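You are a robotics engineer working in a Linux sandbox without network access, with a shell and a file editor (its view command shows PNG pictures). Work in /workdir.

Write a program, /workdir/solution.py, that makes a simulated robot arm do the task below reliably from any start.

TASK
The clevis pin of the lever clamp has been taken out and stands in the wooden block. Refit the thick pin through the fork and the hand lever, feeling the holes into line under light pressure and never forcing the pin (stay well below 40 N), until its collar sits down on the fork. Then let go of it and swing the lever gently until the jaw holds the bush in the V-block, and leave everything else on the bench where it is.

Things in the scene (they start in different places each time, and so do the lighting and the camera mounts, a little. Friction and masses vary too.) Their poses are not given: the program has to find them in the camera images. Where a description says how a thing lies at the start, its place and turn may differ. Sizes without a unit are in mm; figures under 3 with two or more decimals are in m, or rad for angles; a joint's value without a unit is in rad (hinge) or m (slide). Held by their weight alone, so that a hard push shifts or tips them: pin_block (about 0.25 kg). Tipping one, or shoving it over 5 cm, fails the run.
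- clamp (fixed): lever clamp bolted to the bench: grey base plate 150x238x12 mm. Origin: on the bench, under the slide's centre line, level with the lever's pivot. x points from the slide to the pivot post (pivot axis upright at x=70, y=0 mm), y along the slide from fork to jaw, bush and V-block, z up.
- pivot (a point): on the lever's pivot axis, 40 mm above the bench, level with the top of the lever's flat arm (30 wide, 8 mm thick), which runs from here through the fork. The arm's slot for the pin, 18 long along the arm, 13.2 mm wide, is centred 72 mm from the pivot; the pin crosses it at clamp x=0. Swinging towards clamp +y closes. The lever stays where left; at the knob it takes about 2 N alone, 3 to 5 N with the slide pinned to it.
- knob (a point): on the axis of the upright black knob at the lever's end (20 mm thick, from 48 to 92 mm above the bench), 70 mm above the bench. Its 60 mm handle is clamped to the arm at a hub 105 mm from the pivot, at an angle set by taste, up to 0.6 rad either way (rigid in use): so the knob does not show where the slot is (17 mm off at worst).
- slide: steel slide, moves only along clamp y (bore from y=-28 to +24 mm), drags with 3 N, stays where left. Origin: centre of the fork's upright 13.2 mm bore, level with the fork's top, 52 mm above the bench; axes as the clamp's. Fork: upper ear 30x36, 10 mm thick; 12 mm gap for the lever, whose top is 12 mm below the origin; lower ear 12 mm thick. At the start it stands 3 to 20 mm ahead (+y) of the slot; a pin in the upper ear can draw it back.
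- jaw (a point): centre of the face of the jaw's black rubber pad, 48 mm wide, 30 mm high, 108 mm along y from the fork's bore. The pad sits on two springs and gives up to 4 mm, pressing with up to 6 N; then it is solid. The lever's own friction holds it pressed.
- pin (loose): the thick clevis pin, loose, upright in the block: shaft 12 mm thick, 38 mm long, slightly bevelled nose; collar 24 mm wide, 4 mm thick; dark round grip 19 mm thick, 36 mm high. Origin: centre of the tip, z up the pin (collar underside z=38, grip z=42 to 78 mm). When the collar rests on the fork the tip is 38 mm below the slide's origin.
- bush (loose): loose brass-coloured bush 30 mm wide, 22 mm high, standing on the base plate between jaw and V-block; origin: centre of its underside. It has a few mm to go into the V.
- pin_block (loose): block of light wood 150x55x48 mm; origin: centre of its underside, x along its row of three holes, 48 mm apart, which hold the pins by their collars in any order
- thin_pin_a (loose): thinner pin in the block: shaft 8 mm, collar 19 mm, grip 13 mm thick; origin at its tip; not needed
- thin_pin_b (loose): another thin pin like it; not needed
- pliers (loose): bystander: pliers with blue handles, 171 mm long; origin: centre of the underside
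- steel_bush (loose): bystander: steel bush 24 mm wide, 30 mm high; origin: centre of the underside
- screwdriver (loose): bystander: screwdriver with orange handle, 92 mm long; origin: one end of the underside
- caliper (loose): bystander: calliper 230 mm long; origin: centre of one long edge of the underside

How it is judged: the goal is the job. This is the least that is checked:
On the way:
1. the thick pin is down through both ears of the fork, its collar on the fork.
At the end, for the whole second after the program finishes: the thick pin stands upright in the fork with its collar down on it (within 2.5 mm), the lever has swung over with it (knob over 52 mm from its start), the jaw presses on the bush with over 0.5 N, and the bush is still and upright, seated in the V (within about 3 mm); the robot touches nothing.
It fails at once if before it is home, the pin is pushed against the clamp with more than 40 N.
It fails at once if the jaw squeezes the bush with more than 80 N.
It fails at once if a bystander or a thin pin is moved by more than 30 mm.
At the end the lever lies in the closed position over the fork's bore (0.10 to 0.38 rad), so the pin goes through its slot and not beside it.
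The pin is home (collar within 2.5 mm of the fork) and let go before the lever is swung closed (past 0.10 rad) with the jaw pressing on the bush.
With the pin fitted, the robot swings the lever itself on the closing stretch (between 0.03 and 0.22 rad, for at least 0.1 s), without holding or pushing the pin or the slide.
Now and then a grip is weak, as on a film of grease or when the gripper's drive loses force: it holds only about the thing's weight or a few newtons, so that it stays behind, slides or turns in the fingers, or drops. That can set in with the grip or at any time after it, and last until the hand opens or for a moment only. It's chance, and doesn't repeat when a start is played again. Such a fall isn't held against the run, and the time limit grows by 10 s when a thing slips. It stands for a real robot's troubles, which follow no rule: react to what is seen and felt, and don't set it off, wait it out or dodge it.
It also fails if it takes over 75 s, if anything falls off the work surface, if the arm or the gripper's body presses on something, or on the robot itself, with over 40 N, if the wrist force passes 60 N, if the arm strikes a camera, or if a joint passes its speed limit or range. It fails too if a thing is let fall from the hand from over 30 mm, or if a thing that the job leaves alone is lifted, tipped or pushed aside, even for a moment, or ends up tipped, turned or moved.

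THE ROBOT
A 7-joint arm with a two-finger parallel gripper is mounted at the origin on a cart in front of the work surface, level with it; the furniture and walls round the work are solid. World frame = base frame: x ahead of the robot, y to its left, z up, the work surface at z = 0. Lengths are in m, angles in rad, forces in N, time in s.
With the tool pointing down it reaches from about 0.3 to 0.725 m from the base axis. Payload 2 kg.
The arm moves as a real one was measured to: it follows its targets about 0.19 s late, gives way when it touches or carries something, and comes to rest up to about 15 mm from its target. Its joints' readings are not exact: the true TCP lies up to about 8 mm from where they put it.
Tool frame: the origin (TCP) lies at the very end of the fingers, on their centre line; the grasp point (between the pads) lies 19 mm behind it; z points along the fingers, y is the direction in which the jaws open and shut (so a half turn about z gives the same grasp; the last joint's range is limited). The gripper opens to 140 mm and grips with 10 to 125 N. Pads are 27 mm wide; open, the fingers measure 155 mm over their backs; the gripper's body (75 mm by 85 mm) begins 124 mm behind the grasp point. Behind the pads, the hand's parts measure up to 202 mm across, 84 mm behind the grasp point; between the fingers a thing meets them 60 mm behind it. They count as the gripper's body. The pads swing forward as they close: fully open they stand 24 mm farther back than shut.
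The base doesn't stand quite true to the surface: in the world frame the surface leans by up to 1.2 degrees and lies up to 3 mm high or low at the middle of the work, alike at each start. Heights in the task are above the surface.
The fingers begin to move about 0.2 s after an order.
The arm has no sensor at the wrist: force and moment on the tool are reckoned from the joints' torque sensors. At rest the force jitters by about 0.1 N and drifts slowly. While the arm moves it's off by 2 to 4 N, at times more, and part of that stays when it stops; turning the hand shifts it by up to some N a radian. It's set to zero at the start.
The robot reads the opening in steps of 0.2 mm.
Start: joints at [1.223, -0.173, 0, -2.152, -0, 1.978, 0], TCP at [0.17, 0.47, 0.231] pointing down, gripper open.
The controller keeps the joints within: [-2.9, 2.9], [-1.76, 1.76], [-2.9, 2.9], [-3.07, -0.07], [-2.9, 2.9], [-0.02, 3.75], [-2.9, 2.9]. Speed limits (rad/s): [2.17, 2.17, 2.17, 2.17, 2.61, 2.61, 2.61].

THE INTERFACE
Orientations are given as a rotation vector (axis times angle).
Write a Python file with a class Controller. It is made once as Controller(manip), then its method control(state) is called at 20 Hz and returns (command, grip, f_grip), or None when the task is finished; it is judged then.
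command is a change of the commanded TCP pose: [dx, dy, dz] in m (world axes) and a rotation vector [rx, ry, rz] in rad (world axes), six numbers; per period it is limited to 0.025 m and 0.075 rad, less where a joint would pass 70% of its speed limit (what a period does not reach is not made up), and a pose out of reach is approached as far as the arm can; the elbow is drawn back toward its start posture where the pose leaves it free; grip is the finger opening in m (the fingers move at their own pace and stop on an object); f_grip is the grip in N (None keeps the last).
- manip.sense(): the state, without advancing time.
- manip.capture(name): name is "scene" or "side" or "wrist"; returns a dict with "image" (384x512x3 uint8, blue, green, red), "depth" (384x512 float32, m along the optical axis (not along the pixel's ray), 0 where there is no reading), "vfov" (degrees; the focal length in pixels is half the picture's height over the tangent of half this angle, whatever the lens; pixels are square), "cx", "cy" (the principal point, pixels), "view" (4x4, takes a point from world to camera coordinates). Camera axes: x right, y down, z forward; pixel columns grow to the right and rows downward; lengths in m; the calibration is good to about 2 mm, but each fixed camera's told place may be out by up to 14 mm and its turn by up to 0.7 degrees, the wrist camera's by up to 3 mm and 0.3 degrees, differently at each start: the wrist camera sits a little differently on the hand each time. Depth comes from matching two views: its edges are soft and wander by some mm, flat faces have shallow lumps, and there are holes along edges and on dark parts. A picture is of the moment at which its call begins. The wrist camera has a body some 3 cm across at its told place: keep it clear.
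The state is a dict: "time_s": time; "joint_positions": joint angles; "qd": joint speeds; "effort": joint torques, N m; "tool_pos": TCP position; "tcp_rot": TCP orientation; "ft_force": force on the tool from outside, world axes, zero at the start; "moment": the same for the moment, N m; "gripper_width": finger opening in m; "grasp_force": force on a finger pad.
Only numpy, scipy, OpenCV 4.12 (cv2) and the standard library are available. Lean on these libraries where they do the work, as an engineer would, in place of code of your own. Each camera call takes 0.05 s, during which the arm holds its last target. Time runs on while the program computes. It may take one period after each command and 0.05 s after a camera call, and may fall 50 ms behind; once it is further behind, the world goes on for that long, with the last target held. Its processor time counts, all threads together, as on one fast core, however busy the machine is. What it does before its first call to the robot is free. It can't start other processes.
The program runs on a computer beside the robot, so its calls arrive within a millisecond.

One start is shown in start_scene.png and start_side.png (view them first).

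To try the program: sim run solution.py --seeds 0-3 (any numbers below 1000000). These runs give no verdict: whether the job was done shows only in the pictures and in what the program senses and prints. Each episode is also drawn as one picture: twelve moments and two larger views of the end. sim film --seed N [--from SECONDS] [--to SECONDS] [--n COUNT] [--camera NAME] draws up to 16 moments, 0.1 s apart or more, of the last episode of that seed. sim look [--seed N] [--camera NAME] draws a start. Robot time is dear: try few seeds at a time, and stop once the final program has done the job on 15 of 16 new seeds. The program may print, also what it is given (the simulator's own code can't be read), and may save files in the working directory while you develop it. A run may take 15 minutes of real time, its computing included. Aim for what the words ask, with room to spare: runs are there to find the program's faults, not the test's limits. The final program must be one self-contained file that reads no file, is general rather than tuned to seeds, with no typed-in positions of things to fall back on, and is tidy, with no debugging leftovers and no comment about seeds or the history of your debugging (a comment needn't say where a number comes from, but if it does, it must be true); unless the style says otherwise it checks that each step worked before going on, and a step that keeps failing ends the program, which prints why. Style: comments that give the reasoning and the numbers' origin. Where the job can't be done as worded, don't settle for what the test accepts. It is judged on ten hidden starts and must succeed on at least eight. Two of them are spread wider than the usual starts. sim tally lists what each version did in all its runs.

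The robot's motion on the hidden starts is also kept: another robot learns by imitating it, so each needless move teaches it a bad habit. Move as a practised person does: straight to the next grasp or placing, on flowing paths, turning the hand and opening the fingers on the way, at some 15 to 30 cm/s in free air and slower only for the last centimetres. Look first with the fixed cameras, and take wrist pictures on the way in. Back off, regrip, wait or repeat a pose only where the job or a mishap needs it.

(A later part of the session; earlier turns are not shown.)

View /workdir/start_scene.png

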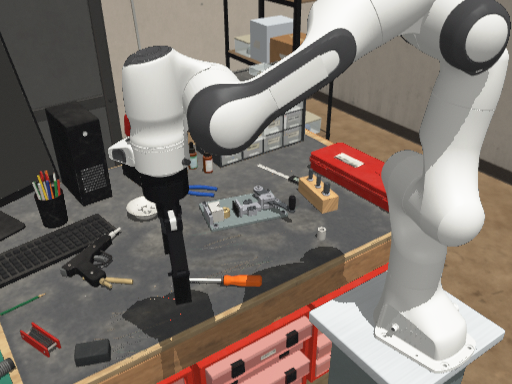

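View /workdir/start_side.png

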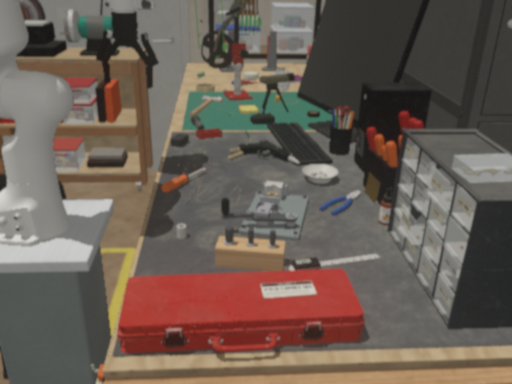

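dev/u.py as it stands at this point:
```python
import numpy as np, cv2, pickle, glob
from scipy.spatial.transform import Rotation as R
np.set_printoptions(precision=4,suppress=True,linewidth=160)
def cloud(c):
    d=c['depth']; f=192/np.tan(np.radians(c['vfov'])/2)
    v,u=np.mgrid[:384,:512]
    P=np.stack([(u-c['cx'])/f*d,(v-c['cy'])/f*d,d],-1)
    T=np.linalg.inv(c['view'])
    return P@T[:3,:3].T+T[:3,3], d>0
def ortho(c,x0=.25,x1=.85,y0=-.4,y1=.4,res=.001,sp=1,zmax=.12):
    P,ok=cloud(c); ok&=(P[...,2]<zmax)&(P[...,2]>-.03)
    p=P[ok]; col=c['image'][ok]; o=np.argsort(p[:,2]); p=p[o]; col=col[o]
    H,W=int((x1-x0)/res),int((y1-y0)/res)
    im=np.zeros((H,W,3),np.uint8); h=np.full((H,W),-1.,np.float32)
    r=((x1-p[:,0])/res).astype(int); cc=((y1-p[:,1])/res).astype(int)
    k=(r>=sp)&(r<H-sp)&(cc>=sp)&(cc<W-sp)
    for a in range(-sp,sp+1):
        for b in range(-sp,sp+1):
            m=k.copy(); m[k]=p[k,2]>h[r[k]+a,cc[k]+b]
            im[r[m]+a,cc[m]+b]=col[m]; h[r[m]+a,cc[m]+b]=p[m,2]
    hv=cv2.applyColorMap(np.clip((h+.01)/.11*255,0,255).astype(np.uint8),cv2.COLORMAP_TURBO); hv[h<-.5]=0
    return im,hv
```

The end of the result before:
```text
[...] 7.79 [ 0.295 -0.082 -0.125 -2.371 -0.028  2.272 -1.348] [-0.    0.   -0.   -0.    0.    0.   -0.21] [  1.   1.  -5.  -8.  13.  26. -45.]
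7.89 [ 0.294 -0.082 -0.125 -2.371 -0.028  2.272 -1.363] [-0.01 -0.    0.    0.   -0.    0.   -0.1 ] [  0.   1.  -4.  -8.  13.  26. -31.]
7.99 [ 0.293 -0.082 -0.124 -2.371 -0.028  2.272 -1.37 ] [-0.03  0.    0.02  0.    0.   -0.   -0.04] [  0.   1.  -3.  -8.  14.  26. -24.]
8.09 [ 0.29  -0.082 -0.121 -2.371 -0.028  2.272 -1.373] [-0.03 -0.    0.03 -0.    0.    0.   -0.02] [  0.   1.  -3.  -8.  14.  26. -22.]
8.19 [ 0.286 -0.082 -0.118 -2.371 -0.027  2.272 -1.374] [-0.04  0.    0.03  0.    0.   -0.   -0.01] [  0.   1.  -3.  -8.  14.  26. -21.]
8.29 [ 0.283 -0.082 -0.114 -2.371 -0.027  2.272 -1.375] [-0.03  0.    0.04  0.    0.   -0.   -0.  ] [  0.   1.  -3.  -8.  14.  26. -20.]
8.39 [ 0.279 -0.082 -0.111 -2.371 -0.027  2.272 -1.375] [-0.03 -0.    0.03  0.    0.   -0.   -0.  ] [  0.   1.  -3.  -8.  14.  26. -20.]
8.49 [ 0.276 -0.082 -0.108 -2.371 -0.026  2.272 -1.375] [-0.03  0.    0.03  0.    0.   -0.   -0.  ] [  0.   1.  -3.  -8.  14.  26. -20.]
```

```bash
cd /workdir; cat > dev/vis.py <<'E'
import cv2
import numpy as np
from scipy.spatial.transform import Rotation

cv2.setNumThreads(1)

MM = 1e-3
UP = np.array([0.0, 0.0, 1.0])

PIVOT_X, HUB_RADIUS, HANDLE_LENGTH = 70 * MM, 105 * MM, 60 * MM
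FORK_TOP, LEVER_DEPTH, KNOB_TOP = 52 * MM, 12 * MM, 92 * MM
SHAFT_LENGTH, GRIP_BASE, PIN_LENGTH = 38 * MM, 42 * MM, 78 * MM
GRIP_RADIUS, COLLAR_RADIUS, BORE_RADIUS, KNOB_RADIUS = 9.5 * MM, 12 * MM, 6.6 * MM, 10 * MM
BLOCK_TOP, HOLE_PITCH = 48 * MM, 48 * MM

# (x0, x1, y0, y1, top) in mm
CLAMP_PLAN = [(-68, 112, -67, 201, 0), (-53, 97, -52, 186, 12), (-15, 15, 10, 85, 30),
              (-27, 27, 38, 64, 30), (-24, 24, 140, 180, 48), (-15, 15, -22, 12, 48),
              (57, 83, -13, 13, 48), (15, 57, -24, 0, 48)]
BLOCK_PLAN = [(-90, 90, -42, 42, 0), (-75, 75, -27.5, 27.5, 48)]
SLIDE_PLAN = [(-10, 10, 30, 91, 28), (-14, 14, -26, -14, 40), (-14, 14, -14, 30, 52),
              (-24, 24, 91, 108, 44), (-24, 24, 108, 114, 12)]


def unit(v):
    return v / np.linalg.norm(v, axis=-1, keepdims=True)


def turn2(angle):
    c, s = np.cos(angle), np.sin(angle)
    return np.array([[c, -s], [s, c]])


class Picture:
    def __init__(self, shot, hand=None):
        self.image, depth = shot["image"], shot["depth"]
        self.view = np.asarray(shot["view"], float)
        self.pose = np.linalg.inv(self.view)
        self.eye = self.pose[:3, 3]
        rows, cols = depth.shape
        self.focal = rows / 2 / np.tan(np.radians(shot["vfov"]) / 2)
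        self.centre = np.array([shot["cx"], shot["cy"]])
        u = ((np.arange(cols) - self.centre[0]) / self.focal).astype(np.float32)
        v = ((np.arange(rows) - self.centre[1]) / self.focal).astype(np.float32)
        local = cv2.merge([u * depth, v[:, None] * depth, depth])
        self.points = cv2.transform(local, self.pose[:3])
        self.has_depth = depth > 0
        self.hidden = np.zeros(depth.shape, bool)
        self.hand = hand
        if hand is not None:
            self.in_hand = cv2.transform(local, (np.linalg.inv(hand) @ self.pose)[:3])
            own = cv2.inRange(self.in_hand, (-0.04, -0.11, -0.2), (0.04, 0.11, 0.002))
            own = cv2.morphologyEx(own, cv2.MORPH_CLOSE, np.ones((9, 9), np.uint8))
            self.hidden = cv2.dilate(own, np.ones((9, 9), np.uint8)) > 0
        self.valid = self.has_depth & ~self.hidden
        self.fit_bench()
        self.shade = np.log(cv2.cvtColor(self.image, cv2.COLOR_BGR2GRAY).astype(np.float32) + 20)

    def fit_bench(self):
        p = self.points[::7, ::7][self.valid[::7, ::7]].astype(float)
        p = p[(abs(p[:, 2]) < 0.05) & (np.hypot(p[:, 0], p[:, 1]) < 0.9)]
        a = np.c_[p[:, :2], np.ones(len(p))]
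        trios = np.random.default_rng(0).integers(len(p), size=(60, 3))
        planes = (np.linalg.pinv(a[trios]) @ p[trios, 2, None])[..., 0]
        band = 0.005 * self.eye[2]
        near = abs(planes @ a.T - p[:, 2]) < band
        near = near[near.sum(1).argmax()]
        for _ in range(3):
            self.plane = np.linalg.lstsq(a[near], p[near, 2], rcond=None)[0]
            near = abs(a @ self.plane - p[:, 2]) < band
        self.up = unit(np.r_[-self.plane[:2], 1.0])
        to_height = np.r_[self.up, -self.plane[2] * self.up[2]]
        to_level = np.vstack([np.eye(4)[:2] - np.outer(self.up[:2], to_height), to_height])
        level = cv2.transform(self.points, to_level)
        self.foot, self.height = level[..., :2], level[..., 2]

    def above(self, xy, height):
        xy = np.asarray(xy, float)
        foot = np.concatenate([xy, (xy @ self.plane[:2] + self.plane[2])[..., None]], -1)
        return foot + np.multiply.outer(height, self.up)

    def pixels(self, points):
        p = points @ self.view[:3, :3].T + self.view[:3, 3]
        return (p[..., :2] / p[..., 2:] * self.focal + self.centre).astype(np.float32)

    def sees(self, points):
        u, v = np.rint(self.pixels(points)).astype(int).T
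        rows, cols = self.hidden.shape
        inside = (u >= 3) & (u < cols - 3) & (v >= 3) & (v < rows - 3)
        return inside & ~self.hidden[v.clip(0, rows - 1), u.clip(0, cols - 1)]

    def around(self, xy, reach):
        near = (cv2.inRange(np.ascontiguousarray(self.foot), tuple(xy - reach), tuple(xy + reach)) > 0) & self.valid
        return self.foot[near], self.height[near]

    def wood(self):
        hsv = cv2.cvtColor(self.image, cv2.COLOR_BGR2HSV)
        return cv2.inRange(hsv, (8, 45, 50), (30, 175, 255)) > 0


def height_map(pictures, low, high, cell, wood=False):
    shape = np.ceil((high - low) / cell).astype(int)
    top = np.full(shape[0] * shape[1], np.nan, np.float32)
    for pic in pictures:
        keep = pic.valid & (pic.height > -0.02) & (pic.height < 0.11)
        keep &= cv2.inRange(np.ascontiguousarray(pic.foot), tuple(low), tuple(high - cell)) > 0
        if wood:
            keep &= pic.wood() | (pic.height < 0.02)
        index = ((pic.foot[keep] - low) / cell).astype(int) @ [1, shape[0]]
        count = np.bincount(index, minlength=top.size)
        total = np.bincount(index, pic.height[keep], top.size)
        top = np.fmax(top, np.where(count > 0, total / count.clip(1), np.nan))
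    return top.reshape(shape[1], shape[0]).astype(np.float32)


def plan_heights(plan, xy):
    x, y = np.moveaxis(xy, -1, 0) / MM
    top = np.full(x.shape, np.nan)
    for x0, x1, y0, y1, z in plan:
        top[(x >= x0) & (x < x1) & (y >= y0) & (y < y1)] = z * MM
    return top


def place_plan(plan, pictures, centre, reach, yaws, cell, wood=False):
    """generator"""
    x0, x1, y0, y1, _ = np.array(plan[0]) * MM
    middle = np.array([x0 + x1, y0 + y1]) / 2
    half = int(np.hypot(x1 - x0, y1 - y0) / 2 / cell)
    centre = centre + turn2(np.mean(yaws)) @ middle
    low = centre - reach - half * cell
    heights = height_map(pictures, low, centre + reach + half * cell, cell, wood)
    levels = sorted({z * MM for *_, z in plan})
    votes = cv2.merge([np.nan_to_num(2 * np.exp(-((heights - z) / (0.007 + 0.2 * z)) ** 2) - 1)
                       * np.float32(1 if z else 0.5) for z in levels])
    axis = np.arange(-half, half + 1) * cell
    grid = np.stack(np.meshgrid(axis, axis), -1)
    best = (-np.inf,)
    yield
    for k, yaw in enumerate(yaws):
        model = plan_heights(plan, grid @ turn2(yaw) + middle)
        template = cv2.merge([(model == z).astype(np.float32) for z in levels])
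        _, score, _, where = cv2.minMaxLoc(cv2.matchTemplate(votes, template, cv2.TM_CCORR))
        score /= template.sum()
        if score > best[0]:
            best = score, low + (np.array(where) + half + 0.5) * cell - turn2(yaw) @ middle, yaw
        if k % 6 == 5:
            yield
    return best


def ring(radius, height, bright_inside, start=0.0, sweep=2 * np.pi, count=32):
    a = start + (np.arange(count) + 0.5) / count * sweep
    out = np.c_[np.cos(a), np.sin(a)]
    return np.c_[radius * out, np.full(count, height), -out if bright_inside else out]


def line(a, b, towards_bright, count=12):
    return np.c_[np.linspace(a, b, count), np.tile(towards_bright, (count, 1))]


def dark_post(pic, xy, radius, bottom, top):
    to_eye = unit(pic.eye[:2] - pic.above(xy, top)[:2])
    start = np.arctan2(to_eye[1], to_eye[0]) - np.pi / 2
    side = np.array([-to_eye[1], to_eye[0]])
    flanks = [line([*(radius * s), bottom], [*(radius * s), top], s) for s in (side, -side)]
    return np.vstack([ring(radius, bottom, False, start, np.pi, 16),
                      ring(radius, top, False, start + np.pi, np.pi, 16), *flanks])


def fit_outline(pic, outline, xy, yaw=0.0, reach=4 * MM):
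    step = 0.2 * MM
    spot, normal = xy + outline[:, :2] @ turn2(yaw).T, outline[:, 3:] @ turn2(yaw).T
    seen = pic.sees(pic.above(spot, outline[:, 2]))
    if seen.mean() < 0.5:
        return xy, 0.0
    spot, normal, height = spot[seen], normal[seen], outline[seen, 2]
    pixel = np.linalg.norm(pic.above(xy, height[0]) - pic.eye) / pic.focal
    gap, n = max(1, round(0.8 * pixel / step)), int(1.42 * reach / step) + 1
    along = np.arange(-n - gap, n + gap + 1) * step
    uv = pic.pixels(pic.above(spot[:, None] + along[:, None] * normal[:, None], height[:, None]))
    shade = cv2.remap(pic.shade, uv, None, cv2.INTER_LINEAR, borderMode=cv2.BORDER_REPLICATE)
    rise = (shade[:, 2 * gap:] - shade[:, :-2 * gap]).clip(0)
    rise /= rise.max(1, keepdims=True).clip(0.1) ** 0.75
    axis = np.arange(-reach, reach + step / 2, step)
    shifts = np.stack(np.meshgrid(axis, axis), -1).reshape(-1, 2)
    index = np.rint(normal @ shifts.T / step).astype(int) + n
    score = np.take_along_axis(rise, index, 1).mean(0)
    weight = (score - 0.9 * score.max()).clip(0) * (np.linalg.norm(shifts - shifts[score.argmax()], axis=1) < 1.2 * MM)
    return xy + weight @ shifts / max(weight.sum(), 1e-9), float(score.max())


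FORK_OUTLINE = np.vstack([
    ring(BORE_RADIUS, FORK_TOP, False),
    line([-15 * MM, -12 * MM, FORK_TOP], [-15 * MM, 20 * MM, FORK_TOP], [1, 0]),
    line([15 * MM, -12 * MM, FORK_TOP], [15 * MM, 20 * MM, FORK_TOP], [-1, 0]),
    line([-13 * MM, -14 * MM, FORK_TOP], [13 * MM, -14 * MM, FORK_TOP], [0, 1])])
PIVOT_OUTLINE = np.vstack([ring(3.5 * MM, 46 * MM, False, count=24), ring(13 * MM, 41 * MM, True)])
HUB_OUTLINE = np.vstack([ring(3 * MM, 54 * MM, False, count=24), ring(6.5 * MM, 54 * MM, True)])
E
cd dev; cat > t1.py <<'E'
from u import *
from vis import *
import time
def run(g):
    try:
        while True: next(g)
    except StopIteration as e: return e.value
ims=[]
for f in sorted(glob.glob('../data/start*')):
    d=pickle.load(open(f,'rb')); t=time.process_time()
    ps=[Picture(d[c]) for c in ('scene','side')]; t1=time.process_time()
    c=run(place_plan(CLAMP_PLAN,ps,np.array([.5,0]),np.array([.2,.4]),np.arange(-np.pi,np.pi,.13),.006));t2=time.process_time()
    b=run(place_plan(BLOCK_PLAN,ps,np.array([.5,0]),np.array([.2,.4]),np.arange(-np.pi/2,np.pi/2,.13),.006,True))
    print(c,b,'%.3f %.3f %.3f'%(t1-t,t2-t1,time.process_time()-t2))
    im=d['scene']['image'].copy()
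    for plan,(s,xy,yaw) in((CLAMP_PLAN,c),(BLOCK_PLAN,b)):
        for x0,x1,y0,y1,z in plan[1:]:
            q=np.array([[x0,y0],[x1,y0],[x1,y1],[x0,y1]])*MM@turn2(yaw).T+xy
            cv2.polylines(im,[ps[0].pixels(ps[0].above(q,z*MM)).round().astype(int)],True,(0,255,0))
    ims.append(im[130:300,130:380])
cv2.imwrite('../pics/a.png',cv2.resize(np.vstack([np.hstack(ims[i:i+4]) for i in range(0,16,4)]),None,fx=1.7,fy=1.7))
E
python3 t1.py
```

View /workdir/pics/a.png

```text
(np.float32(0.117105044), array([0.7546, 0.4082]), np.float64(0.8884073464102036)) (np.float32(0.30758443), array([ 0.615, -0.079]), np.float64(0.37920367320510184)) 0.057 1.868 0.434
(np.float32(0.106609754), array([0.5849, 0.0432]), np.float64(0.2384073464102041)) (np.float32(0.33200482), array([ 0.633, -0.145]), np.float64(-0.010796326794897837)) 0.041 1.801 0.438
(np.float32(0.09718035), array([0.6401, 0.4723]), np.float64(-1.3215926535897946)) (np.float32(0.30835465), array([ 0.567, -0.145]), np.float64(0.24920367320510195)) 0.021 1.848 0.430
(np.float32(0.16122065), array([0.5218, 0.1165]), np.float64(0.10840734641020422)) (np.float32(0.32226568), array([ 0.567, -0.157]), np.float64(0.37920367320510184)) 0.020 1.878 0.451
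(np.float32(0.06164627), array([0.6521, 0.4571]), np.float64(-1.1915926535897947)) (np.float32(0.3289821), array([ 0.507, -0.127]), np.float64(0.37920367320510184)) 0.022 1.893 0.452
(np.float32(0.13219151), array([0.5387, 0.0433]), np.float64(-0.28159265358979546)) (np.float32(0.31578162), array([ 0.567, -0.115]), np.float64(0.11920367320510206)) 0.031 1.889 0.454
(np.float32(0.15262875), array([0.549, 0.077]), np.float64(-0.021592653589795674)) (np.float32(0.27800375), array([ 0.573, -0.187]), np.float64(-0.14079632679489773)) 0.035 1.829 0.424
(np.float32(0.17529526), array([0.5166, 0.1346]), np.float64(-0.15159265358979557)) (np.float32(0.2977002), array([ 0.537, -0.151]), np.float64(-0.2707963267948976)) 0.015 1.764 0.433
(np.float32(0.14110637), array([0.5249, 0.1092]), np.float64(0.2384073464102041)) (np.float32(0.30821195), array([ 0.561, -0.109]), np.float64(-0.2707963267948976)) 0.020 1.795 0.441
(np.float32(0.08153114), array([0.4889, 0.1332]), np.float64(0.2384073464102041)) (np.float32(0.26176128), array([ 0.543, -0.193]), np.float64(0.11920367320510206)) 0.017 1.891 0.431
(np.float32(0.12441957), array([0.6461, 0.4511]), np.float64(-1.1915926535897947)) (np.float32(0.24924555), array([ 0.543, -0.223]), np.float64(0.24920367320510195)) 0.019 1.854 0.436
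(np.float32(0.16313958), array([0.5747, 0.0433]), np.float64(-0.28159265358979546)) (np.float32(0.30331483), array([ 0.483, -0.205]), np.float64(0.11920367320510206)) 0.018 1.814 0.368
(np.float32(0.095195964), array([0.5346, 0.1346]), np.float64(-0.15159265358979557)) (np.float32(0.2980379), array([ 0.531, -0.175]), np.float64(0.11920367320510206)) 0.016 1.780 0.320
(np.float32(0.14448372), array([0.5046, 0.1166]), np.float64(-0.15159265358979557)) (np.float32(0.30679542), array([ 0.495, -0.133]), np.float64(-0.010796326794897837)) 0.012 1.435 0.483
(np.float32(0.121667646), array([0.5586, 0.0686]), np.float64(-0.15159265358979557)) (np.float32(0.31216785), array([ 0.495, -0.175]), np.float64(-0.14079632679489773)) 0.028 2.036 0.471
(np.float32(0.09035629), array([0.5867, 0.0673]), np.float64(-0.28159265358979546)) (np.float32(0.32331434), array([ 0.525, -0.085]), np.float64(-0.010796326794897837)) 0.020 1.615 0.340
```

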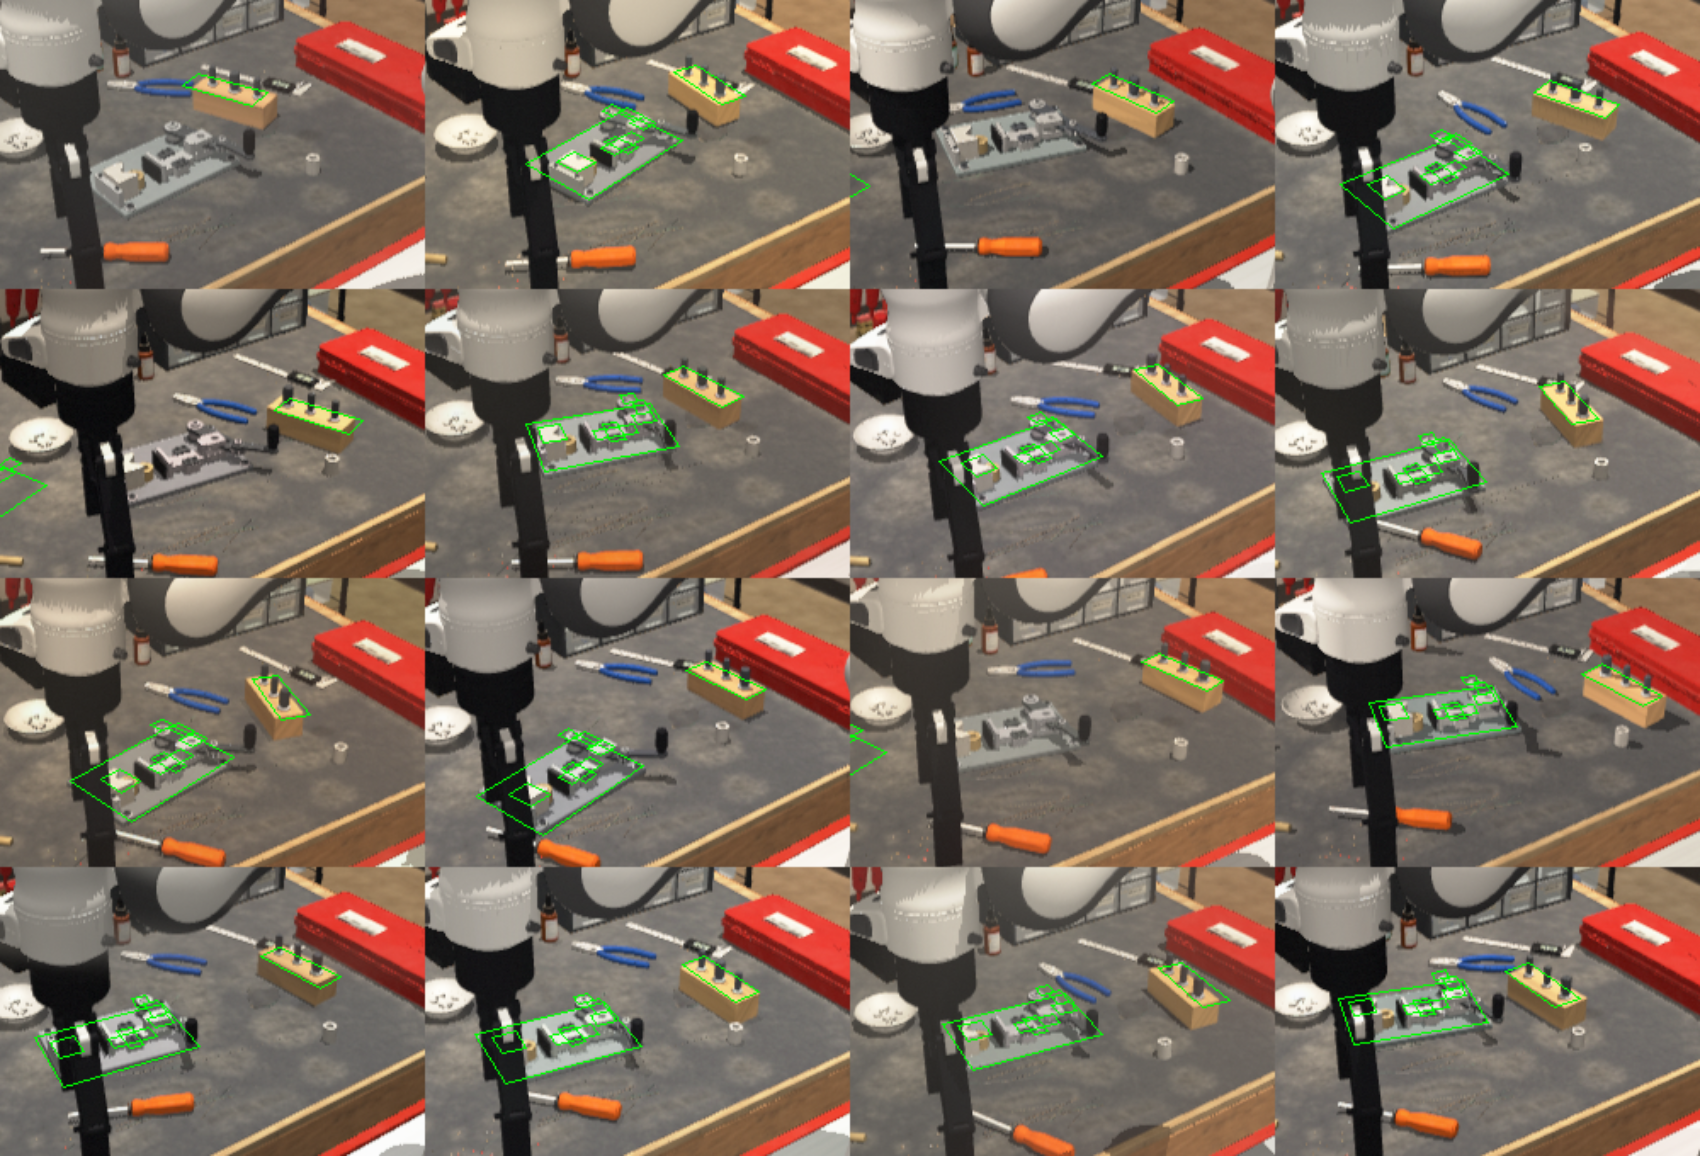

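```bash
cd /workdir/dev; python3 - <<'E'
s=open('vis.py').read()
a=s.index('def height_map'); b=s.index('def plan_heights')
s=s[:a]+'''def vote_maps(pic, low, shape, cell, levels, looks_right):
    keep = pic.valid & (abs(pic.height - 0.045) < 0.065)
    keep &= cv2.inRange(pic.foot, tuple(low), tuple(low + (shape - 0.01) * cell)) > 0
    index = ((pic.foot[keep] - low) / cell).astype(int) @ [shape[1], 1]
    count = np.bincount(index, minlength=shape.prod())
    height, looks = (np.bincount(index, v[keep], shape.prod()) / count.clip(1) for v in (pic.height, looks_right))
    votes = [2 * np.exp(-((height - z) / (0.007 + 0.2 * z)) ** 2) - 1 for z in levels]
    votes = [(v + 2 * looks - 1) / 2 if z else v / 2 for v, z in zip(votes, levels)]
    return (votes * (count > 0)).reshape(-1, *shape).astype(np.float32)


'''+s[b:]
a=s.index('def place_plan'); b=s.index('def ring')
s=s[:a]+'''def place_plan(plan, looks_right, pictures, centre, reach, yaws, cell):
    """generator"""
    x0, x1, y0, y1, _ = np.array(plan[0]) * MM
    middle = np.array([x0 + x1, y0 + y1]) / 2
    half = int(np.hypot(x1 - x0, y1 - y0) / 2 / cell)
    shifts = np.ceil(2 * np.broadcast_to(reach, 2) / cell).astype(int)
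    shape = np.array([fft.next_fast_len(n + 2 * half, real=True) for n in shifts])
    low = centre + turn2(np.mean(yaws)) @ middle - reach - half * cell
    levels = sorted({z * MM for *_, z in plan})
    votes = fft.rfft2(sum(vote_maps(pic, low, shape, cell, levels, looks_right(pic)) for pic in pictures))
    axis = np.arange(-half, half + 1) * cell
    grid = np.stack(np.meshgrid(axis, axis, indexing="ij"), -1)
    best = (-np.inf,)
    for yaw in yaws:
        yield
        model = plan_heights(plan, grid @ turn2(yaw) + middle)
        masks = np.float32([model == z for z in levels])
        spectrum = (votes * fft.rfft2(masks, shape).conj()).sum(0)
        score = fft.irfft2(spectrum, shape)[:shifts[0], :shifts[1]] / masks.sum() / len(pictures)
        if score.max() > best[0]:
            where = np.array(np.unravel_index(score.argmax(), score.shape))
            best = score.max(), low + (where + half + 0.5) * cell - turn2(yaw) @ middle, yaw
    return best


'''+s[b:]
s=s.replace("import numpy as np\n","import numpy as np\nfrom scipy import fft\n")
s=s.replace("self.foot, self.height = level[..., :2], level[..., 2]","self.foot, self.height = level[..., :2].copy(), level[..., 2].copy()").replace("np.ascontiguousarray(self.foot)","self.foot")
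s=s.replace('''    def wood(self):''','''    def metal(self):
        bench = self.valid[::7, ::7] & (abs(self.height[::7, ::7]) < 4 * MM)
        grey = cv2.cvtColor(self.image, cv2.COLOR_BGR2HSV)[..., 1] < 60
        return grey & (self.shade > np.median(self.shade[::7, ::7][bench]) - 0.1)

    def wood(self):''')
open('vis.py','w').write(s)
s=open('t1.py').read()
s=s.replace('CLAMP_PLAN,ps','CLAMP_PLAN,Picture.metal,ps').replace('BLOCK_PLAN,ps','BLOCK_PLAN,Picture.wood,ps').replace('.006,True','.008').replace('.006','.008').replace("print(c,b,","print(*c,*b,")
open('t1.py','w').write(s)
E
python3 t1.py
```

```text
0.3103675 [0.512 0.068] -0.021592653589795674 0.23471288 [ 0.608 -0.084] 0.5092036732051017 0.040 0.117 0.046
0.2836483 [0.5859 0.0482] 0.2384073464102041 0.23916267 [ 0.64 -0.14] 0.24920367320510195 0.071 0.113 0.041
0.2868254 [0.5837 0.0363] -0.28159265358979546 0.210241 [ 0.568 -0.148] 0.24920367320510195 0.027 0.118 0.042
0.26038355 [0.512 0.116] -0.021592653589795674 0.23058178 [ 0.56  -0.156] 0.24920367320510195 0.025 0.108 0.042
0.2066641 [0.6527 0.3412] -1.5815926535897944 0.23742361 [ 0.52  -0.124] 0.5092036732051017 0.027 0.110 0.048
0.31046668 [0.5437 0.0443] -0.28159265358979546 0.24950902 [ 0.56  -0.116] 0.24920367320510195 0.021 0.112 0.041
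0.30543283 [0.552 0.076] -0.021592653589795674 0.20287961 [ 0.568 -0.188] -0.14079632679489773 0.022 0.112 0.049
0.23991258 [0.5116 0.1356] -0.15159265358979557 0.26053464 [ 0.536 -0.156] -0.2707963267948976 0.029 0.085 0.023
0.25740147 [0.5219 0.1122] 0.2384073464102041 0.26842356 [ 0.56  -0.108] -0.14079632679489773 0.018 0.087 0.048
0.24689119 [0.6503 0.3324] -1.4515926535897945 0.21979202 [ 0.544 -0.196] 0.11920367320510206 0.021 0.110 0.042
0.32471713 [0.5516 0.0876] -0.15159265358979557 0.27817965 [ 0.536 -0.22 ] 0.24920367320510195 0.024 0.108 0.043
0.33241084 [0.5757 0.0363] -0.28159265358979546 0.22057989 [ 0.48  -0.204] 0.24920367320510195 0.021 0.104 0.040
0.2309057 [0.552 0.132] -0.021592653589795674 0.23820117 [ 0.536 -0.172] 0.11920367320510206 0.022 0.113 0.042
0.2738155 [0.5116 0.1196] -0.15159265358979557 0.24951157 [ 0.496 -0.132] -0.010796326794897837 0.024 0.099 0.039
0.3159038 [0.5596 0.0716] -0.15159265358979557 0.23909283 [ 0.496 -0.164] -0.14079632679489773 0.027 0.102 0.038
0.23587956 [0.6503 0.3164] -1.4515926535897945 0.24311493 [ 0.528 -0.084] -0.010796326794897837 0.028 0.114 0.035
```

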